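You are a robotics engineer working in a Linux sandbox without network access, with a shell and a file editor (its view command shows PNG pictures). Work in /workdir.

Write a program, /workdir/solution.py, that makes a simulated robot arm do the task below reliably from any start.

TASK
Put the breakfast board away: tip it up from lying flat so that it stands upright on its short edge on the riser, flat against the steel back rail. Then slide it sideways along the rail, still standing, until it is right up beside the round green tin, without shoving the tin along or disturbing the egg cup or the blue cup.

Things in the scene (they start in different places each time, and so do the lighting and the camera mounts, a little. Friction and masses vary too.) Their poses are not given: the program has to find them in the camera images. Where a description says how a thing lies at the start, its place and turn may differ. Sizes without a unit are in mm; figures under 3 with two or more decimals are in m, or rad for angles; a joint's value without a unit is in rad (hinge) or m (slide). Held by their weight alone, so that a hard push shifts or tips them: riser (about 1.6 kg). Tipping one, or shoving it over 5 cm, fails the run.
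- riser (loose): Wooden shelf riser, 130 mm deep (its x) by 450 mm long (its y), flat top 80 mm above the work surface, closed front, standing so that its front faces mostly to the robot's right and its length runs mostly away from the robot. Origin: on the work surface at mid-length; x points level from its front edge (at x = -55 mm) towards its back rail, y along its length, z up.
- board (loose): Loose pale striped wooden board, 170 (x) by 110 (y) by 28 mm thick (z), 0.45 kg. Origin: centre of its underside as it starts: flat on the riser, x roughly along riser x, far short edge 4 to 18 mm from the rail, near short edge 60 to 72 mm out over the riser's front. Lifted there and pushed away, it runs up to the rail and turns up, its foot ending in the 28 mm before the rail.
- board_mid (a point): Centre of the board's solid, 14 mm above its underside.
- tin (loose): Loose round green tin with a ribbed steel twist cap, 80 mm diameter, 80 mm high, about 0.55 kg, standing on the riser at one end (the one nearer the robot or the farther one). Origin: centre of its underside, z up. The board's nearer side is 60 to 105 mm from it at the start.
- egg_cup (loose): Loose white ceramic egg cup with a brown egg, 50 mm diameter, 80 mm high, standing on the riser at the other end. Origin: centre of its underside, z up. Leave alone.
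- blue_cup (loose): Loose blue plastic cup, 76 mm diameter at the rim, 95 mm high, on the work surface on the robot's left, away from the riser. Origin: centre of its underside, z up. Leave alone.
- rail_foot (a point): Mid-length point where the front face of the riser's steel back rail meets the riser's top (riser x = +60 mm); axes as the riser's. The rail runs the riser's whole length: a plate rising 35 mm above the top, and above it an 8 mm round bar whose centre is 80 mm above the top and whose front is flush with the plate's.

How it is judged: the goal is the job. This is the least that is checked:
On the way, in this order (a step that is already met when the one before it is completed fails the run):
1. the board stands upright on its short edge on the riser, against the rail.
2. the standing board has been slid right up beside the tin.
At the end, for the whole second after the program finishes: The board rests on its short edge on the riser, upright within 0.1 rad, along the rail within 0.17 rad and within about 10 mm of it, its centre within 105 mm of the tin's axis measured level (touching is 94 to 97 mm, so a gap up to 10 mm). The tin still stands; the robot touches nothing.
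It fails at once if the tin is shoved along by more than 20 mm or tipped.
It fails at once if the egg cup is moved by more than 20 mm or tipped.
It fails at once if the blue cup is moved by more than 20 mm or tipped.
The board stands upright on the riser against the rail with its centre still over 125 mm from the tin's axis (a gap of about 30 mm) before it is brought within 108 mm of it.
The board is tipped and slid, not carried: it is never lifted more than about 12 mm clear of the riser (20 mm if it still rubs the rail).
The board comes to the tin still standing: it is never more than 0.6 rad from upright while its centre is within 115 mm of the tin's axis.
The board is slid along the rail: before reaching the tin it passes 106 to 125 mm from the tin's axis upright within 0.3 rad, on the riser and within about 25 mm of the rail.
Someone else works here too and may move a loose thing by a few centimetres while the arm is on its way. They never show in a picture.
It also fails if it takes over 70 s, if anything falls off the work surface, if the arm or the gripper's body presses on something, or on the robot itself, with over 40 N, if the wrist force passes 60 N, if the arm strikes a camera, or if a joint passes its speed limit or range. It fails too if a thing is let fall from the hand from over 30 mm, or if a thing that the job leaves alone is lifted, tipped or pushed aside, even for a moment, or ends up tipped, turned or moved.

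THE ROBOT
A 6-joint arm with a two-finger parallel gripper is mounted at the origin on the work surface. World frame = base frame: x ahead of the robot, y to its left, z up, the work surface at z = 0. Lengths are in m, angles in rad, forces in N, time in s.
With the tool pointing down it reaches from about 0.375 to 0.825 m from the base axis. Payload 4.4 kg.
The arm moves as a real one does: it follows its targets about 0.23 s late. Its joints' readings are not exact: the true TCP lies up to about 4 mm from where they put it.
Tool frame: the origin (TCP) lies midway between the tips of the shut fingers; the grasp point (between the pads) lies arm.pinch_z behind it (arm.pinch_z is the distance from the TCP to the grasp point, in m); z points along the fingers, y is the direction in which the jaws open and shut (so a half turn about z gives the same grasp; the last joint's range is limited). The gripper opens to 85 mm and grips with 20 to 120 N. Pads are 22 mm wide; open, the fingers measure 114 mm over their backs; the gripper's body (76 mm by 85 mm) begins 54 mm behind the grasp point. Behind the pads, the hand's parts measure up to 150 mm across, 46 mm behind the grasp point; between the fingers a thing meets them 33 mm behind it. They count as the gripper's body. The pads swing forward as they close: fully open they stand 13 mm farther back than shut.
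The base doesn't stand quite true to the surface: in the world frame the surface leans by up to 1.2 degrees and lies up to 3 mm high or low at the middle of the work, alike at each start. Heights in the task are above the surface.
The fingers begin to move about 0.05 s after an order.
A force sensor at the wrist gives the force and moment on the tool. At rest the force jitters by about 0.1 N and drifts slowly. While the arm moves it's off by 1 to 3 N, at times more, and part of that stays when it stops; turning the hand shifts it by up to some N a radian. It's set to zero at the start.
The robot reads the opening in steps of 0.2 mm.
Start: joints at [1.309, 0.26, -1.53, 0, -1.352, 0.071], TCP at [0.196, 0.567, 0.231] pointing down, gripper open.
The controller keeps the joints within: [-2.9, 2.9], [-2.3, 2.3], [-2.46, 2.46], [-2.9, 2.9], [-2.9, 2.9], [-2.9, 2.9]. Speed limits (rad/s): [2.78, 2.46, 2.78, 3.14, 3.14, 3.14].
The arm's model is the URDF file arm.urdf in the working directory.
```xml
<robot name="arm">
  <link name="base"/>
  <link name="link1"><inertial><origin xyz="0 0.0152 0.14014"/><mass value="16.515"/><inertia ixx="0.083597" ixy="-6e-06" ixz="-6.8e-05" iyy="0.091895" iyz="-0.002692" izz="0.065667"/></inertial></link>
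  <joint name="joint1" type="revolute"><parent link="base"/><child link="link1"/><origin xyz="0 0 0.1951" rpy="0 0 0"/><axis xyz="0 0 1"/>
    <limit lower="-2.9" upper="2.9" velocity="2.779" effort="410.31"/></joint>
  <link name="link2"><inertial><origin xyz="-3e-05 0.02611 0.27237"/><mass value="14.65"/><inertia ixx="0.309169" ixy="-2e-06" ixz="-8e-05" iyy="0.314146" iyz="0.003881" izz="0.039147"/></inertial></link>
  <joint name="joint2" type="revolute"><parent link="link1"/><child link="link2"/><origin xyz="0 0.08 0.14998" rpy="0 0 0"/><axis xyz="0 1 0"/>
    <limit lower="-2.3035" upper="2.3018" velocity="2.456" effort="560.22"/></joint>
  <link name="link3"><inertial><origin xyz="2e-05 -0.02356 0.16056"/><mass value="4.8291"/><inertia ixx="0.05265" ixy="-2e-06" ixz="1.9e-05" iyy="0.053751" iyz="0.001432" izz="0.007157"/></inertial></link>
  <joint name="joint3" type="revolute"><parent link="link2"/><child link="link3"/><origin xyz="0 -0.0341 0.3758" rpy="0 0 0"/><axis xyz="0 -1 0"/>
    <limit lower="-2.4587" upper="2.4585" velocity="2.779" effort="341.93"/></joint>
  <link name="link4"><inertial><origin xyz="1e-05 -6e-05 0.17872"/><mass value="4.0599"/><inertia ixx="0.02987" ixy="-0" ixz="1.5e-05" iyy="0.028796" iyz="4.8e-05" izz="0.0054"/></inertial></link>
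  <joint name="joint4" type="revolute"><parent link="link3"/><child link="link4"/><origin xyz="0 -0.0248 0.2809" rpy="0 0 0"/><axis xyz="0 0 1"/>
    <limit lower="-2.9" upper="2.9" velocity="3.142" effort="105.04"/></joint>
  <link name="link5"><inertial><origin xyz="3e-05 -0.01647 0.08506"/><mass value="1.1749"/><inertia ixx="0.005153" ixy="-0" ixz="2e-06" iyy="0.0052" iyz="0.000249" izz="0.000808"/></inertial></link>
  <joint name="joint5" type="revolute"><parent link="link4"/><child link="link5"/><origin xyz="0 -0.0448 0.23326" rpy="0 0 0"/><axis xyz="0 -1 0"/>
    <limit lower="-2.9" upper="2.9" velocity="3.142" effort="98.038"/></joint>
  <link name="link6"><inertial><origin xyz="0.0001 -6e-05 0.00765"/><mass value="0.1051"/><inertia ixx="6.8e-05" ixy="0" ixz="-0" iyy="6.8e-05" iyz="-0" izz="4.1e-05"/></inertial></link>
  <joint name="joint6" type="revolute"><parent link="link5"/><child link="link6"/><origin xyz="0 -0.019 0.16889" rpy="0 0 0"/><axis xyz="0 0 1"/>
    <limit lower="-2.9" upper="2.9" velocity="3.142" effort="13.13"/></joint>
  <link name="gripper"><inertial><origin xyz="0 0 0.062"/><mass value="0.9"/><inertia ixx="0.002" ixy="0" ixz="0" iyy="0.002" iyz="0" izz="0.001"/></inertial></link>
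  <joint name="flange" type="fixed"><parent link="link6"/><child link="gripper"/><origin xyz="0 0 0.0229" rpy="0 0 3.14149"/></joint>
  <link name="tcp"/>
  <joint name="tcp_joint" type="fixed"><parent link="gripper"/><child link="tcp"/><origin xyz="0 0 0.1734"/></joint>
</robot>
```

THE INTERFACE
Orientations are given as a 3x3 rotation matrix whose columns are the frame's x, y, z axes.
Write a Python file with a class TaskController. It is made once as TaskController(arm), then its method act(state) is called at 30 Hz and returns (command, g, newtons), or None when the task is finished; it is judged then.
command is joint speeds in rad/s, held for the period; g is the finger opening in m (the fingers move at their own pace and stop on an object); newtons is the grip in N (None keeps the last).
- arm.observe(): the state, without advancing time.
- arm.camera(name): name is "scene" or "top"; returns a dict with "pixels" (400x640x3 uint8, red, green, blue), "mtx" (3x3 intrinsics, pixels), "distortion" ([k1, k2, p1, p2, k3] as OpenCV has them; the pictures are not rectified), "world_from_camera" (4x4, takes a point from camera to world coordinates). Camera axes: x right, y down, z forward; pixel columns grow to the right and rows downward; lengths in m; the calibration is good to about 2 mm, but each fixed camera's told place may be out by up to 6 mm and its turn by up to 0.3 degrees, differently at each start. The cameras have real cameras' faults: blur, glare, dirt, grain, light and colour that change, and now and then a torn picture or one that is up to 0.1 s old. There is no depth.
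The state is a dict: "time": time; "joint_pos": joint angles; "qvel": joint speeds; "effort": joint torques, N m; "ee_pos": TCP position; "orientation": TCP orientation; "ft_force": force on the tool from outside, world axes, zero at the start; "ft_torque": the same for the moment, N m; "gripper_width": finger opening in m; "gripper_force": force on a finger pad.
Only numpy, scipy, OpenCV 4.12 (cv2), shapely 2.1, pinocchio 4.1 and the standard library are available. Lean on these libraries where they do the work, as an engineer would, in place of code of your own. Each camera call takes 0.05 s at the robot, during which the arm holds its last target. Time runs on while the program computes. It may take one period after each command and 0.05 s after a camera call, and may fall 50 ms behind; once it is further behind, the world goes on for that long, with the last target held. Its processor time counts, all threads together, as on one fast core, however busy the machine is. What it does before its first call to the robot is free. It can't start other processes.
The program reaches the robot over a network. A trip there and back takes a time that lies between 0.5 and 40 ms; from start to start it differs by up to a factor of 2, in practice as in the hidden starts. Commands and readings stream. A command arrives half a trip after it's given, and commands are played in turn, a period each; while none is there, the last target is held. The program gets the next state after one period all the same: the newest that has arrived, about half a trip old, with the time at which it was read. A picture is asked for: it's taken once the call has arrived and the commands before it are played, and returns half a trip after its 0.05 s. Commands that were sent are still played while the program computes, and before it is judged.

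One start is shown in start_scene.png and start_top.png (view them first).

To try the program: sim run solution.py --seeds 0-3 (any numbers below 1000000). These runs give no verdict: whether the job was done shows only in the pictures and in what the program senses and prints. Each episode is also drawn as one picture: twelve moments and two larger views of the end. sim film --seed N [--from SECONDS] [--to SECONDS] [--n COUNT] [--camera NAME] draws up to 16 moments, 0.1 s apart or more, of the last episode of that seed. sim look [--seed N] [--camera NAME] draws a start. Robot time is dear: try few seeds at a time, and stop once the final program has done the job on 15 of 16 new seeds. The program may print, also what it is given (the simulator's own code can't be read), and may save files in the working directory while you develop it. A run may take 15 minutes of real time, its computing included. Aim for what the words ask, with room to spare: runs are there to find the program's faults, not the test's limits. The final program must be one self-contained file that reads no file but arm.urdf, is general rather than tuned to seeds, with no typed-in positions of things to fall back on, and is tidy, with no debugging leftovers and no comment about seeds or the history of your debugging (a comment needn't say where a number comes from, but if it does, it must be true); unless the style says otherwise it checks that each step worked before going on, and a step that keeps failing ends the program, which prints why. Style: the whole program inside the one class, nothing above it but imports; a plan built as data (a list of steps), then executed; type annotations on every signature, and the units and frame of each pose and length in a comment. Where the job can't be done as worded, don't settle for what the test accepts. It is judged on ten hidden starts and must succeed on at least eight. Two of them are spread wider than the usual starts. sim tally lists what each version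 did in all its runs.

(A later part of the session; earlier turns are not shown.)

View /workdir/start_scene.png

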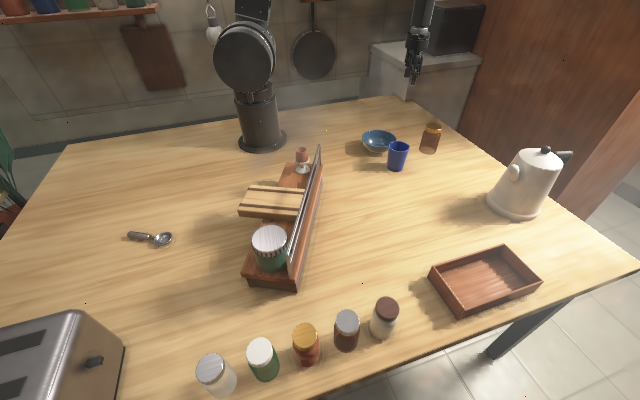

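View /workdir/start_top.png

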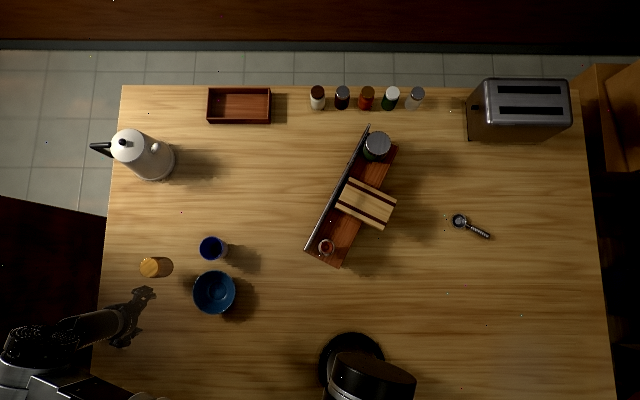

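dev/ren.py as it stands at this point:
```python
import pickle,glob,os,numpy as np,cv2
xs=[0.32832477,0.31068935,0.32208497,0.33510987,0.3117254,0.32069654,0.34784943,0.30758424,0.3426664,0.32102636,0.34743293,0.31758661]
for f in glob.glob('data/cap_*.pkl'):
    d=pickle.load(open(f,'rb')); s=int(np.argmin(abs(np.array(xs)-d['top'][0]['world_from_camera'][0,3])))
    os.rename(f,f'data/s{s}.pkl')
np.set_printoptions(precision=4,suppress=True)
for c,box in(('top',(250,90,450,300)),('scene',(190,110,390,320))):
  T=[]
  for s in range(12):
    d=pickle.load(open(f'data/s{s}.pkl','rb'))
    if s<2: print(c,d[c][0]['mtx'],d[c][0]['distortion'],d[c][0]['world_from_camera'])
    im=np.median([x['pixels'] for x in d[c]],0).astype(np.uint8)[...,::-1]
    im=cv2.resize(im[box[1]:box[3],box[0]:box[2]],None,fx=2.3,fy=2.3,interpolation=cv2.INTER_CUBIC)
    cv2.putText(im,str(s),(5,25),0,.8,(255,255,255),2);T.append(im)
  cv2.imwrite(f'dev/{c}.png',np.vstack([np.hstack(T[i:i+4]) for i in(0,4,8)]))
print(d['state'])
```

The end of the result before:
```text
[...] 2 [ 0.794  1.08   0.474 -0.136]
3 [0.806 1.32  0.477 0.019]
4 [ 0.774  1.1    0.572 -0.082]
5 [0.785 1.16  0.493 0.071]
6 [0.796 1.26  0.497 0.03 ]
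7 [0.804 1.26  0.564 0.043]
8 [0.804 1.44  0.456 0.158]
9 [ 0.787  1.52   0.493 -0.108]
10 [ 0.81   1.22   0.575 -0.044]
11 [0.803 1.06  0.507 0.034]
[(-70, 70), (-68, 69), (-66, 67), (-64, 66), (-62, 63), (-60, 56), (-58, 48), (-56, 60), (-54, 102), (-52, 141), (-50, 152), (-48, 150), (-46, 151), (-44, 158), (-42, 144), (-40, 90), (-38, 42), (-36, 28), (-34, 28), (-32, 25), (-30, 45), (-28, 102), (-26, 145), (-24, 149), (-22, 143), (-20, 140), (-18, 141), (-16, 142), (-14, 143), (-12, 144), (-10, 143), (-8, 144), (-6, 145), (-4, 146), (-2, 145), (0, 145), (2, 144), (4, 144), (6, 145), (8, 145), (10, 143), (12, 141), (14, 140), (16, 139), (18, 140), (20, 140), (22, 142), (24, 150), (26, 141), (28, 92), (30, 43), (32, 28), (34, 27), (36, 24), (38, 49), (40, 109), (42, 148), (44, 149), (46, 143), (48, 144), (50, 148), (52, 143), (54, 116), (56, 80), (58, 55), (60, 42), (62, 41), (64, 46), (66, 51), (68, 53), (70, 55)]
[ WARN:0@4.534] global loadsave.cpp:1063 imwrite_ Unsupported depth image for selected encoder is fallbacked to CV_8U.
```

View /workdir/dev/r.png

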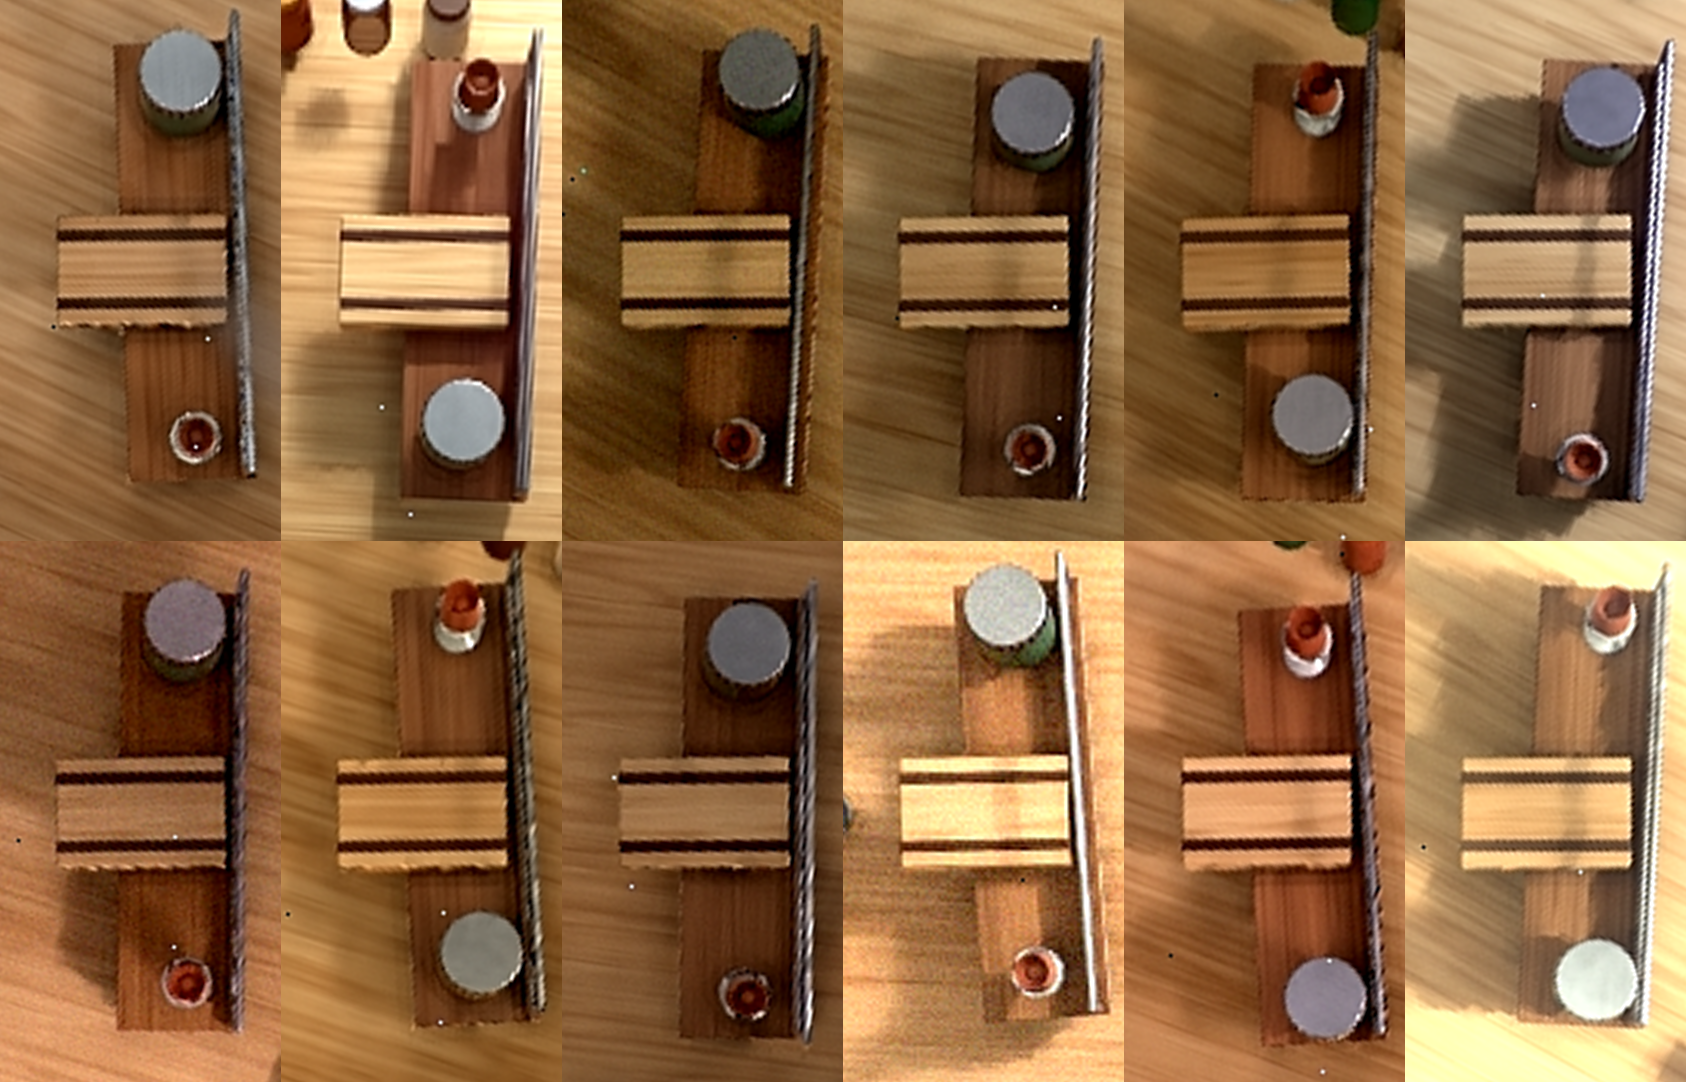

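```bash
cd /workdir; cat > dev/vis.py <<'E'
from typing import Any, Callable, Generator

import cv2
import numpy as np
import pinocchio as pin
from scipy.optimize import least_squares


class TaskController:
    # Sizes from the task, m. Riser frame: x towards the rail, y along it, z up from the work surface.
    BOARD = np.array([0.170, 0.110, 0.028])  # board frame: length, width, thickness
    STRIPE_EDGES = (-0.040, -0.028, 0.028, 0.040)  # board frame y
    RISER_TOP, RISER_FRONT, RISER_BACK, RISER_HALF = 0.080, -0.055, 0.075, 0.225
    RAIL_X = 0.060
    TIN_RADIUS, TIN_TOP = 0.040, 0.160

    RISER, PLANK, TIN = slice(0, 6), slice(6, 10), slice(10, 12)
    CAMERAS = {"top": slice(12, 18), "scene": slice(18, 24)}
    SIGMA = np.array([0.02, 0.02, 0.004, 0.05, 0.012, 0.012, 0.02, 0.02, 0.05, 0.05, 0.02, 0.02]
                     + 2 * ([0.003] * 3 + [0.003] * 3))

    def _riser_pose(self, scene: np.ndarray) -> pin.SE3:
        x, y, z, yaw, lean_x, lean_y = scene[self.RISER]
        return pin.SE3(pin.exp3(np.array([lean_x, lean_y, 0.0])) @ pin.rpy.rpyToMatrix(0, 0, yaw), np.array([x, y, z]))

    def _board_pose(self, scene: np.ndarray) -> pin.SE3:
        x, y, yaw, pitch = scene[self.PLANK]
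        z = self.RISER_TOP + (self.BOARD[0] * abs(np.sin(pitch)) + self.BOARD[2] * abs(np.cos(pitch))) / 2
        return self._riser_pose(scene) * pin.SE3(pin.rpy.rpyToMatrix(0, pitch, yaw), np.array([x, y, z]))

    def _tin_pose(self, scene: np.ndarray) -> pin.SE3:
        return self._riser_pose(scene) * pin.SE3(np.eye(3), np.array([*scene[self.TIN], self.RISER_TOP]))

    def _camera_pose(self, view: dict, scene: np.ndarray) -> pin.SE3:
        error = scene[self.CAMERAS[view["name"]]]
        return pin.SE3(view["world_from_camera"]) * pin.SE3(pin.exp3(error[3:]), error[:3])

    @staticmethod
    def _apply(pose: pin.SE3, points: np.ndarray) -> np.ndarray:
        return points @ pose.rotation.T + pose.translation

    def _project(self, view: dict, scene: np.ndarray, pose: pin.SE3, points: np.ndarray) -> np.ndarray:
        local = self._apply(self._camera_pose(view, scene).actInv(pose), points)
        x, y = local[..., 0] / local[..., 2], local[..., 1] / local[..., 2]
        k1, k2, p1, p2, k3 = view["distortion"]
        r2 = x * x + y * y
        radial = 1 + r2 * (k1 + r2 * (k2 + r2 * k3))
        bent = np.stack([x * radial + 2 * p1 * x * y + p2 * (r2 + 2 * x * x),
                         y * radial + 2 * p2 * x * y + p1 * (r2 + 2 * y * y)], -1)
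        return bent * np.diag(view["mtx"])[:2] + view["mtx"][:2, 2]

    def _view(self, name: str, shots: list) -> dict:
        stack = np.sort(np.stack([shot["pixels"] for shot in shots]), axis=0)
        rgb = np.log(stack[1:-1].mean(axis=0, dtype=np.float32) + 15)
        mix = np.array([[0.2, 0.2, 0.2], [1, -1, 0], [-0.5, -0.5, 1]], np.float32)
        return {**shots[0], "name": name, "image": cv2.transform(rgb, mix)}

    @staticmethod
    def _sample(image: np.ndarray, pixels: np.ndarray) -> np.ndarray:
        return cv2.remap(image, pixels.astype(np.float32), None, cv2.INTER_CUBIC, borderMode=cv2.BORDER_REPLICATE)

    @staticmethod
    def _grid(half_x: float, half_y: float, cell: float) -> list:
        nx, ny = round(half_x / cell), round(half_y / cell)
        return np.meshgrid(np.arange(-nx, nx + 1) * cell, np.arange(-ny, ny + 1) * cell)

    def _search(self, view, scene, poses, reach, template, channel, cell, method=cv2.TM_CCOEFF_NORMED):
        rows, cols = template.shape
        x, y = self._grid(reach[0] + cols // 2 * cell, reach[1] + rows // 2 * cell, cell)
        plane = np.stack([x, y, np.zeros_like(x)], -1)
        image = cv2.GaussianBlur(view["image"][..., channel], (0, 0), 0.7)
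        found = []
        for pose in poses:
            patch = self._sample(image, self._project(view, scene, pose, plane))
            _, score, _, (col, row) = cv2.minMaxLoc(cv2.matchTemplate(patch, template.astype(np.float32), method))
            found.append((score, pose * pin.SE3(np.eye(3), plane[row + rows // 2, col + cols // 2])))
        return max(found, key=lambda item: item[0])

    @staticmethod
    def _level_pose(x, y, z, yaw):
        return pin.SE3(pin.rpy.rpyToMatrix(0, 0, yaw), np.array([x, y, z]))

    @staticmethod
    def _yaw(pose):
        return float(np.arctan2(pose.rotation[1, 0], pose.rotation[0, 0]))

    def _find_flat(self, views):
        top, scene = views[0], np.zeros(24)
        x, y = self._grid(0.084, 0.052, 0.004)
        stripes = cv2.GaussianBlur(1.0 * (abs(abs(y) - 0.034) > 0.007), (0, 0), 0.7)
        z = self.RISER_TOP + self.BOARD[2]
        poses = [self._level_pose(0.55, 0, z, yaw) for yaw in np.arange(0.5, 2.4, 0.06)]
        score, board = self._search(top, scene, poses, (0.3, 0.3), stripes, 0, 0.004)
        poses = [board * self._level_pose(0, 0, 0, yaw) for yaw in np.arange(-0.06, 0.07, 0.015)]
        score, board = self._search(top, scene, poses, (0.012, 0.012), stripes, 0, 0.004)
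        x, y = self._grid(0.075, 0.246, 0.003)
        inside = (x > self.RISER_FRONT) & (abs(y) < self.RISER_HALF)
        rim = (x < 0.05) & (abs(y) > 0.1) & ((x < self.RISER_FRONT + 0.015) | (abs(y) > self.RISER_HALF - 0.015))
        rim &= (x > self.RISER_FRONT - 0.015) & (abs(y) < self.RISER_HALF + 0.015)
        outline = rim * (inside / (rim & inside).sum() - ~inside / (rim & ~inside).sum())
        poses = [board * self._level_pose(0.036, 0, -self.BOARD[2], yaw) for yaw in np.arange(-0.3, 0.31, 0.02)]
        s2, riser = self._search(top, scene, poses, (0.045, 0.1), outline, 1, 0.003, cv2.TM_CCORR)
        scene[self.RISER] = [*riser.translation[:2], 0, self._yaw(riser), 0, 0]
        local = riser.actInv(board)
        scene[self.PLANK] = [*local.translation[:2], self._yaw(local), 0]
        s3 = self._find_tin(top, scene)
        print('scores',np.round([score,s2,s3],2))
        return scene

    def _find_tin(self, view, scene):
        x, y = self._grid(0.048, 0.048, 0.003)
        r = np.hypot(x, y)
        cap, ring = r < self.TIN_RADIUS - 0.003, (r > self.TIN_RADIUS + 0.001) & (r < 0.05)
        template = cv2.GaussianBlur(1.0 * (r < self.TIN_RADIUS), (0, 0), 1.0)
        riser = self._riser_pose(scene)
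        score, tin = self._search(view, scene, [riser * self._level_pose(0, 0, self.TIN_TOP, 0)], (0.04, 0.23), template, 2, 0.003)
        scene[self.TIN] = riser.actInv(tin).translation[:2]
        return score

    @staticmethod
    def _line(start, end):
        start, end = np.array(start), np.array(end)
        count = max(1, round(np.linalg.norm(end - start) / 0.025))
        share = np.linspace(0, 1, 6 * count + 4)[2:-2]
        return (start + share[:, None] * (end - start)).reshape(count, 6, 3)

    def _outlines(self, view, scene):
        eye = self._camera_pose(view, scene).translation
        front, back, half, top = self.RISER_FRONT, self.RISER_BACK, self.RISER_HALF, self.RISER_TOP
        riser = [self._line((front, -half, top), (front, half, top))]
        riser += [self._line((front, y, top), (self.RAIL_X, y, top)) for y in (-half, half)]
        riser += [self._line((back, -half, top), (back, half, top))]

        size, local = self.BOARD / 2, self._board_pose(scene).actInv(eye)
        facing = lambda axis, side: (side * local[axis] - size[axis]) / np.linalg.norm(local)
        mm_px = np.linalg.norm(local) / view["mtx"][0, 0]
        board = []
        for along, a, b in ((0, 1, 2), (1, 2, 0), (2, 0, 1)):
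            for side_a in (-1, 1):
                for side_b in (-1, 1):
                    widths = np.array([facing(a, side_a) * self.BOARD[b], facing(b, side_b) * self.BOARD[a]]) / mm_px
                    if widths.max() > 3 and not 0.7 < widths.min() < 3:
                        ends = np.zeros((2, 3))
                        ends[:, along], ends[:, a], ends[:, b] = (-size[along], size[along]), side_a * size[a], side_b * size[b]
                        board.append(self._line(*ends))
        if facing(2, 1) > 0.3:
            board += [self._line((-size[0], y, size[2]), (size[0], y, size[2])) for y in self.STRIPE_EDGES]

        local = self._tin_pose(scene).actInv(eye)
        bearing, height = np.arctan2(local[1], local[0]), self.TIN_TOP - self.RISER_TOP
        angle = bearing + np.linspace(0, 2 * np.pi, 72, endpoint=False).reshape(12, 6)
        circle = self.TIN_RADIUS * np.stack([np.cos(angle), np.sin(angle), np.zeros_like(angle)], -1)
        tin = [circle + (0, 0, height)]
        if local[2] < 2 * np.hypot(*local[:2]):
            tin += [self._line(p, p + (0, 0, 0.8 * height)) for p in circle[[3, 9], 0]]
        return [np.concatenate(part) for part in (riser, board, tin)]

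    def _poses(self, scene):
        return [self._riser_pose(scene), self._board_pose(scene), self._tin_pose(scene)]

    def _solids(self, scene):
        riser, board, tin = self._poses(scene)
        shift = lambda pose, x, z: pose * self._level_pose(x, 0, z, 0)
        return [(-1, shift(riser, 0.062, 0.098), (0.003, 0.225, 0.018)),
                (-1, shift(riser, 0.064, 0.160), (0.005, 0.225, 0.005)),
                (1, board, self.BOARD / 2), (2, shift(tin, 0, 0.04), (0.036, 0.036, 0.04))]

    def _hidden(self, eye, points, pose, half):
        start = self._apply(pose.inverse(), points)
        ray = pose.actInv(eye) - start
        half = np.add(half, 0.003)
        a, b = (-half - start) / ray, (half - start) / ray
        enter, leave = np.minimum(a, b).max(-1), np.maximum(a, b).min(-1)
        return (enter < leave) & (leave > 0)

    def _match_edges(self, view, scene, reach):
        eye, solids, matches = self._camera_pose(view, scene).translation, self._solids(scene), []
        offsets = np.arange(-reach - 0.5, reach + 0.51, 0.25)
        for part, (pose, pieces) in enumerate(zip(self._poses(scene), self._outlines(view, scene))):
            world = self._apply(pose, pieces)
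            hidden = np.any([self._hidden(eye, world, *box) for owner, *box in solids if owner != part], axis=(0, 2))
            pieces = pieces[~hidden]
            if not len(pieces):
                continue
            pixels = self._project(view, scene, pose, pieces)
            tangent = np.gradient(pixels, axis=1)
            normal = tangent[..., ::-1] * (1, -1) / np.linalg.norm(tangent, axis=-1, keepdims=True)
            across = pixels[:, :, None] + normal[:, :, None] * offsets[:, None]
            profile = self._sample(view["image"], across.reshape(-1, len(offsets), 2)).reshape(len(pieces), 6, -1, 3).mean(1)
            contrast = np.linalg.norm(profile[:, 4:] - profile[:, :-4], axis=-1)
            where = offsets[2:-2]
            peaks = np.zeros_like(contrast)
            middle = contrast[:, 1:-1]
            peaks[:, 1:-1] = middle * ((middle >= contrast[:, :-2]) & (middle >= contrast[:, 2:]))
            best = np.argmax(peaks * np.exp(-(where / reach) ** 2), axis=1)
            strength = peaks[np.arange(len(best)), best]
            matches.append({"view": view, "part": part, "points": pieces[:, 3], "normal": normal[:, 3],
                            "target": pixels[:, 3] + normal[:, 3] * where[best, None],
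                            "weight": np.clip(strength / 0.1, 0, 1)})
        return matches

    def _misfit(self, scene, matches):
        poses = self._poses(scene)
        return [np.sum((self._project(m["view"], scene, poses[m["part"]], m["points"]) - m["target"]) * m["normal"], -1)
                for m in matches]

    def _refine(self, views, scene, pitch):
        prior = scene.copy()
        prior[[2, 4, 5]], prior[12:], prior[9] = 0, 0, pitch
        sigma = self.SIGMA.copy()
        if not pitch: sigma[9] = 1e-4
        for reach in (5, 4, 3, 2, 2):
            matches = [m for view in views for m in self._match_edges(view, scene, reach)]
            weight = np.concatenate([m["weight"] for m in matches])
            misfit = np.concatenate(self._misfit(scene, matches))
            jacobian = np.stack([np.concatenate(self._misfit(scene + step, matches)) - misfit
                                 for step in np.diag(sigma) * 1e-3], 1) * 1e3
            step = np.zeros(len(scene))
            for scale in np.geomspace(reach, reach / 5, 8):
                w = weight / (1 + ((misfit + jacobian @ step) / scale) ** 2) ** 2 / 0.6 ** 2
                step = -np.linalg.solve(jacobian.T * w @ jacobian + np.eye(len(scene)), jacobian.T * w @ misfit + (scene - prior) / sigma)
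            scene = scene + step * sigma
        support = np.zeros((2,3))
        for m, e in zip(matches, self._misfit(scene, matches)):
            support[int(m["view"]["name"]=="scene"), m["part"]] = np.mean((abs(e) < 0.8) * m["weight"])
        return scene, support, matches
E
cat > dev/tv.py <<'E'
import sys,pickle,time,numpy as np,cv2
sys.path.insert(0,'dev'); cv2.setNumThreads(1)
from vis import TaskController as C
np.set_printoptions(precision=1,suppress=True,linewidth=200)
def draw(c,v,scene,matches,raw,size=460):
    ctr=c._project(v,scene,c._riser_pose(scene),np.array([0,0,.1])); k=2.6
    M=np.array([[k,0,size/2-k*ctr[0]],[0,k,size/2-k*ctr[1]]]); im=cv2.warpAffine(raw,M,(size,size),flags=cv2.INTER_CUBIC)[...,::-1].copy()
    for m,e in zip(matches,c._misfit(scene,matches)):
        if m['view'] is not v: continue
        p=c._project(v,scene,c._poses(scene)[m['part']],m['points'])@M[:,:2].T+M[:,2]
        for q,ee,w in zip(p,e,m['weight']): cv2.circle(im,tuple(np.round(q*16).astype(int)),22,(0,255,0) if abs(ee)<.8 and w>.4 else (255,0,255),-1,cv2.LINE_AA,4)
    return im
if __name__=='__main__':
  c=C(); T=[[],[]]
  for s in range(12):
    d=pickle.load(open(f'data/s{s}.pkl','rb')); t=time.process_time()
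    V=[c._view(n,d[n]) for n in('top','scene')]; t1=time.process_time()
    sc0=c._find_flat(V); t2=time.process_time()
    sc,sup,M=c._refine(V,sc0,0)
    print(s,np.round([t1-t,t2-t1,time.process_time()-t2],2)*1000,sc[:12]*1000,'\n   d',(sc-sc0)*1000,sup.ravel()*100)
    for i,v in enumerate(V): T[i].append(draw(c,v,sc,M,np.median([x['pixels'] for x in d[v['name']]],0).astype(np.uint8)))
  for i,n in enumerate(('top','scene')): cv2.imwrite(f'dev/{n}.png',np.vstack([np.hstack(T[i][j:j+4]) for j in(0,4,8)]))
E
OMP_NUM_THREADS=1 OPENBLAS_NUM_THREADS=1 python3 dev/tv.py
```

View /workdir/dev/top.png

View /workdir/dev/scene.png

```text
scores [0.9 0.1 0.8]
0 [100. 250.  90.] [ 562.7   -2.1    2.5 1105.     1.6   -1.1  -34.    39.7   34.2   -0.     8.4 -138.9] 
   d [-4.4  1.6  2.5 -5.   1.6 -1.1  2.  -1.6 14.2 -0.  -0.6 -3.9 -0.2  1.1 -1.1 -1.  -0.2  0.3  0.2  2.5  0.6 -1.8 -0.2 -0.1] [67.  95.6 58.3 79.8 88.4 67.1]
scores [0.9 0.2 0.9]
1 [ 70. 260. 100.] [ 614.3  178.5   -3.3 1660.6   11.2   -5.8  -59.     5.8 -142.2   -0.     1.7  154.4] 
   d [ 2.7 -4.3 -3.3 -4.4 11.2 -5.8  6.5  0.  17.8 -0.   4.7  1.4  1.7  0.2 -0.3 -0.3  2.2 -0.   1.8 -1.5 -0.7  1.1  1.1  0.3] [ 60.3 100.  100.   35.8  89.7 100. ]
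scores [0.9 0.2 0.8]
2 [ 80. 270. 110.] [ 493.  -103.7   -2.4 1143.5   11.2   -9.1  -32.7    5.6  -61.9   -0.    16.  -176.6] 
   d [-1.5  2.5 -2.4 -6.5 11.2 -9.1  3.2 -0.2 18.1 -0.   1.   0.4 -0.7  1.5 -0.5 -1.9 -0.5 -0.3 -0.2  0.4 -2.1  0.1 -0.5  0.7] [ 91.2 100.   54.5  80.2  95.3  84.5]
scores [0.9 0.2 0.9]
3 [ 50. 180.  70.] [ 482.2   59.9   -1.5 1361.3    6.2   -4.4  -38.    -2.5  -42.5   -0.     4.7 -148.6] 
   d [-0.8  4.2 -1.5 -8.7  6.2 -4.4  0.9 -1.6 17.5 -0.   1.7 -1.6 -1.   0.4 -0.2 -0.3 -1.2 -0.4 -0.9  0.1 -1.   0.3 -0.8  0.5] [100.  100.  100.   89.3  99.2 100. ]
scores [0.9 0.2 0.8]
4 [ 60. 200.  90.] [ 584.1  -47.1   -2.2 1132.5   14.3    5.2  -35.4   -3.3  -43.9   -0.    18.1  149.1] 
   d [ -0.9  -4.5  -2.2  27.5  14.3   5.2   6.6   2.  -23.9  -0.    6.1   2.1  -0.2   0.6  -0.9  -0.3   0.2  -0.3   0.3   0.1  -0.9  -0.3  -0.    0.7] [ 90.9  97.8  80.   91.2  92.4 100. ]
scores [0.9 0.1 0.9]
5 [ 90. 210.  80.] [ 503.1  110.5   -2.5 1225.6    7.8    3.2  -38.1   -3.   -63.    -0.     5.6 -153.8] 
   d [-0.3  1.2 -2.5  5.6  7.8  3.2  3.8  0.8 -3.  -0.   2.6 -0.8 -0.2  0.6 -1.6 -0.3 -0.3 -1.7 -0.   0.6 -0.6 -0.5  1.1  1.3] [100.  100.  100.   98.   96.7  94.4]
scores [0.9 0.2 0.8]
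6 [100. 210.  90.] [ 542.8   53.    -1.1 1269.7    9.5    5.7  -32.9   37.6  -18.5   -0.     7.9 -136.7] 
   d [  1.7   3.   -1.1 -20.3   9.5   5.7   0.    0.2  21.5  -0.    1.9   1.3  -0.7  -0.5  -0.4   0.6  -0.7  -0.7  -0.8  -0.3  -0.   -0.2  -0.5   0.7] [ 83.3  93.3 100.   73.1  87.5 100. ]
scores [0.9 0.2 0.9]
7 [ 80. 190.  90.] [ 586.4   77.     0.4 1200.     7.    -1.6  -37.7   10.6   52.1   -0.     9.9  159. ] 
   d [ 0.1  2.4  0.4 10.   7.  -1.6  1.3  0.7 -7.9 -0.   3.9 -0.  -1.   0.4 -0.4 -0.4 -0.8  0.7 -0.8  1.  -0.2 -0.7 -1.4 -0.2] [ 86.4  91.1 100.   77.5  87.7  94.4]
scores [0.9 0.1 0.8]
8 [ 60. 220.  80.] [ 459.7  193.4   -0.3 1444.4    8.2   -5.   -31.8   -3.1   -8.4    0.     6.9 -159. ] 
   d [ 2.4 -2.  -0.3 -5.6  8.2 -5.   4.2 -0.9 11.6  0.   3.9  0.  -0.4 -1.1  0.5  1.5 -0.1 -0.5 -0.7 -1.1  0.5  1.4 -0.4  0.5] [ 77.3 100.  100.   93.2  91.8 100. ]
scores [0.9 0.1 0.4]
9 [ 90. 220. 110.] [ 453.3  -26.3    0.1 1751.7    7.9   -8.4  -85.2  -22.9 -238.2   -0.   -24.4   79.8] 
   d [ -2.    7.6   0.1  26.7   7.9  -8.4  -5.1   2.2 -18.2  -0.   -0.4   1.8  -0.7   1.3  -0.3  -1.5  -0.8  -0.   -0.4   1.2  -1.1  -0.5  -0.7   0.5] [36.  92.9 43.4 23.9 86.9 33.3]
scores [0.9 0.2 0.5]
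10 [ 90. 230. 100.] [ 665.7   -2.6   -2.1 1318.6    6.8   -0.4  -57.1   76.4 -100.8   -0.    26.7   68.2] 
   d [-5.5 -7.4 -2.1 13.6  6.8 -0.4 14.7 -2.2 -0.8 -0.  11.7 -0.8 -1.6 -0.  -0.4  0.2 -1.9 -0.5 -1.3 -0.1 -1.  -0.  -1.   0.6] [47.1 97.  57.5 30.1 95.  10.8]
scores [0.9 0.1 0.8]
11 [ 50. 220.  90.] [ 536.1   62.3   -1.6 1115.9    7.1    3.9  -36.    13.1  -50.5   -0.    18.4  178.5] 
   d [ 3.2 -3.  -1.6  0.9  7.1  3.9  3.   2.   9.5 -0.   3.4  1.5  0.5 -0.2 -0.2  0.5  0.5 -0.5  0.5 -0.8 -0.2  0.4  0.5  0.7] [ 92.2  97.8  80.   99.1  93.9 100. ]
```

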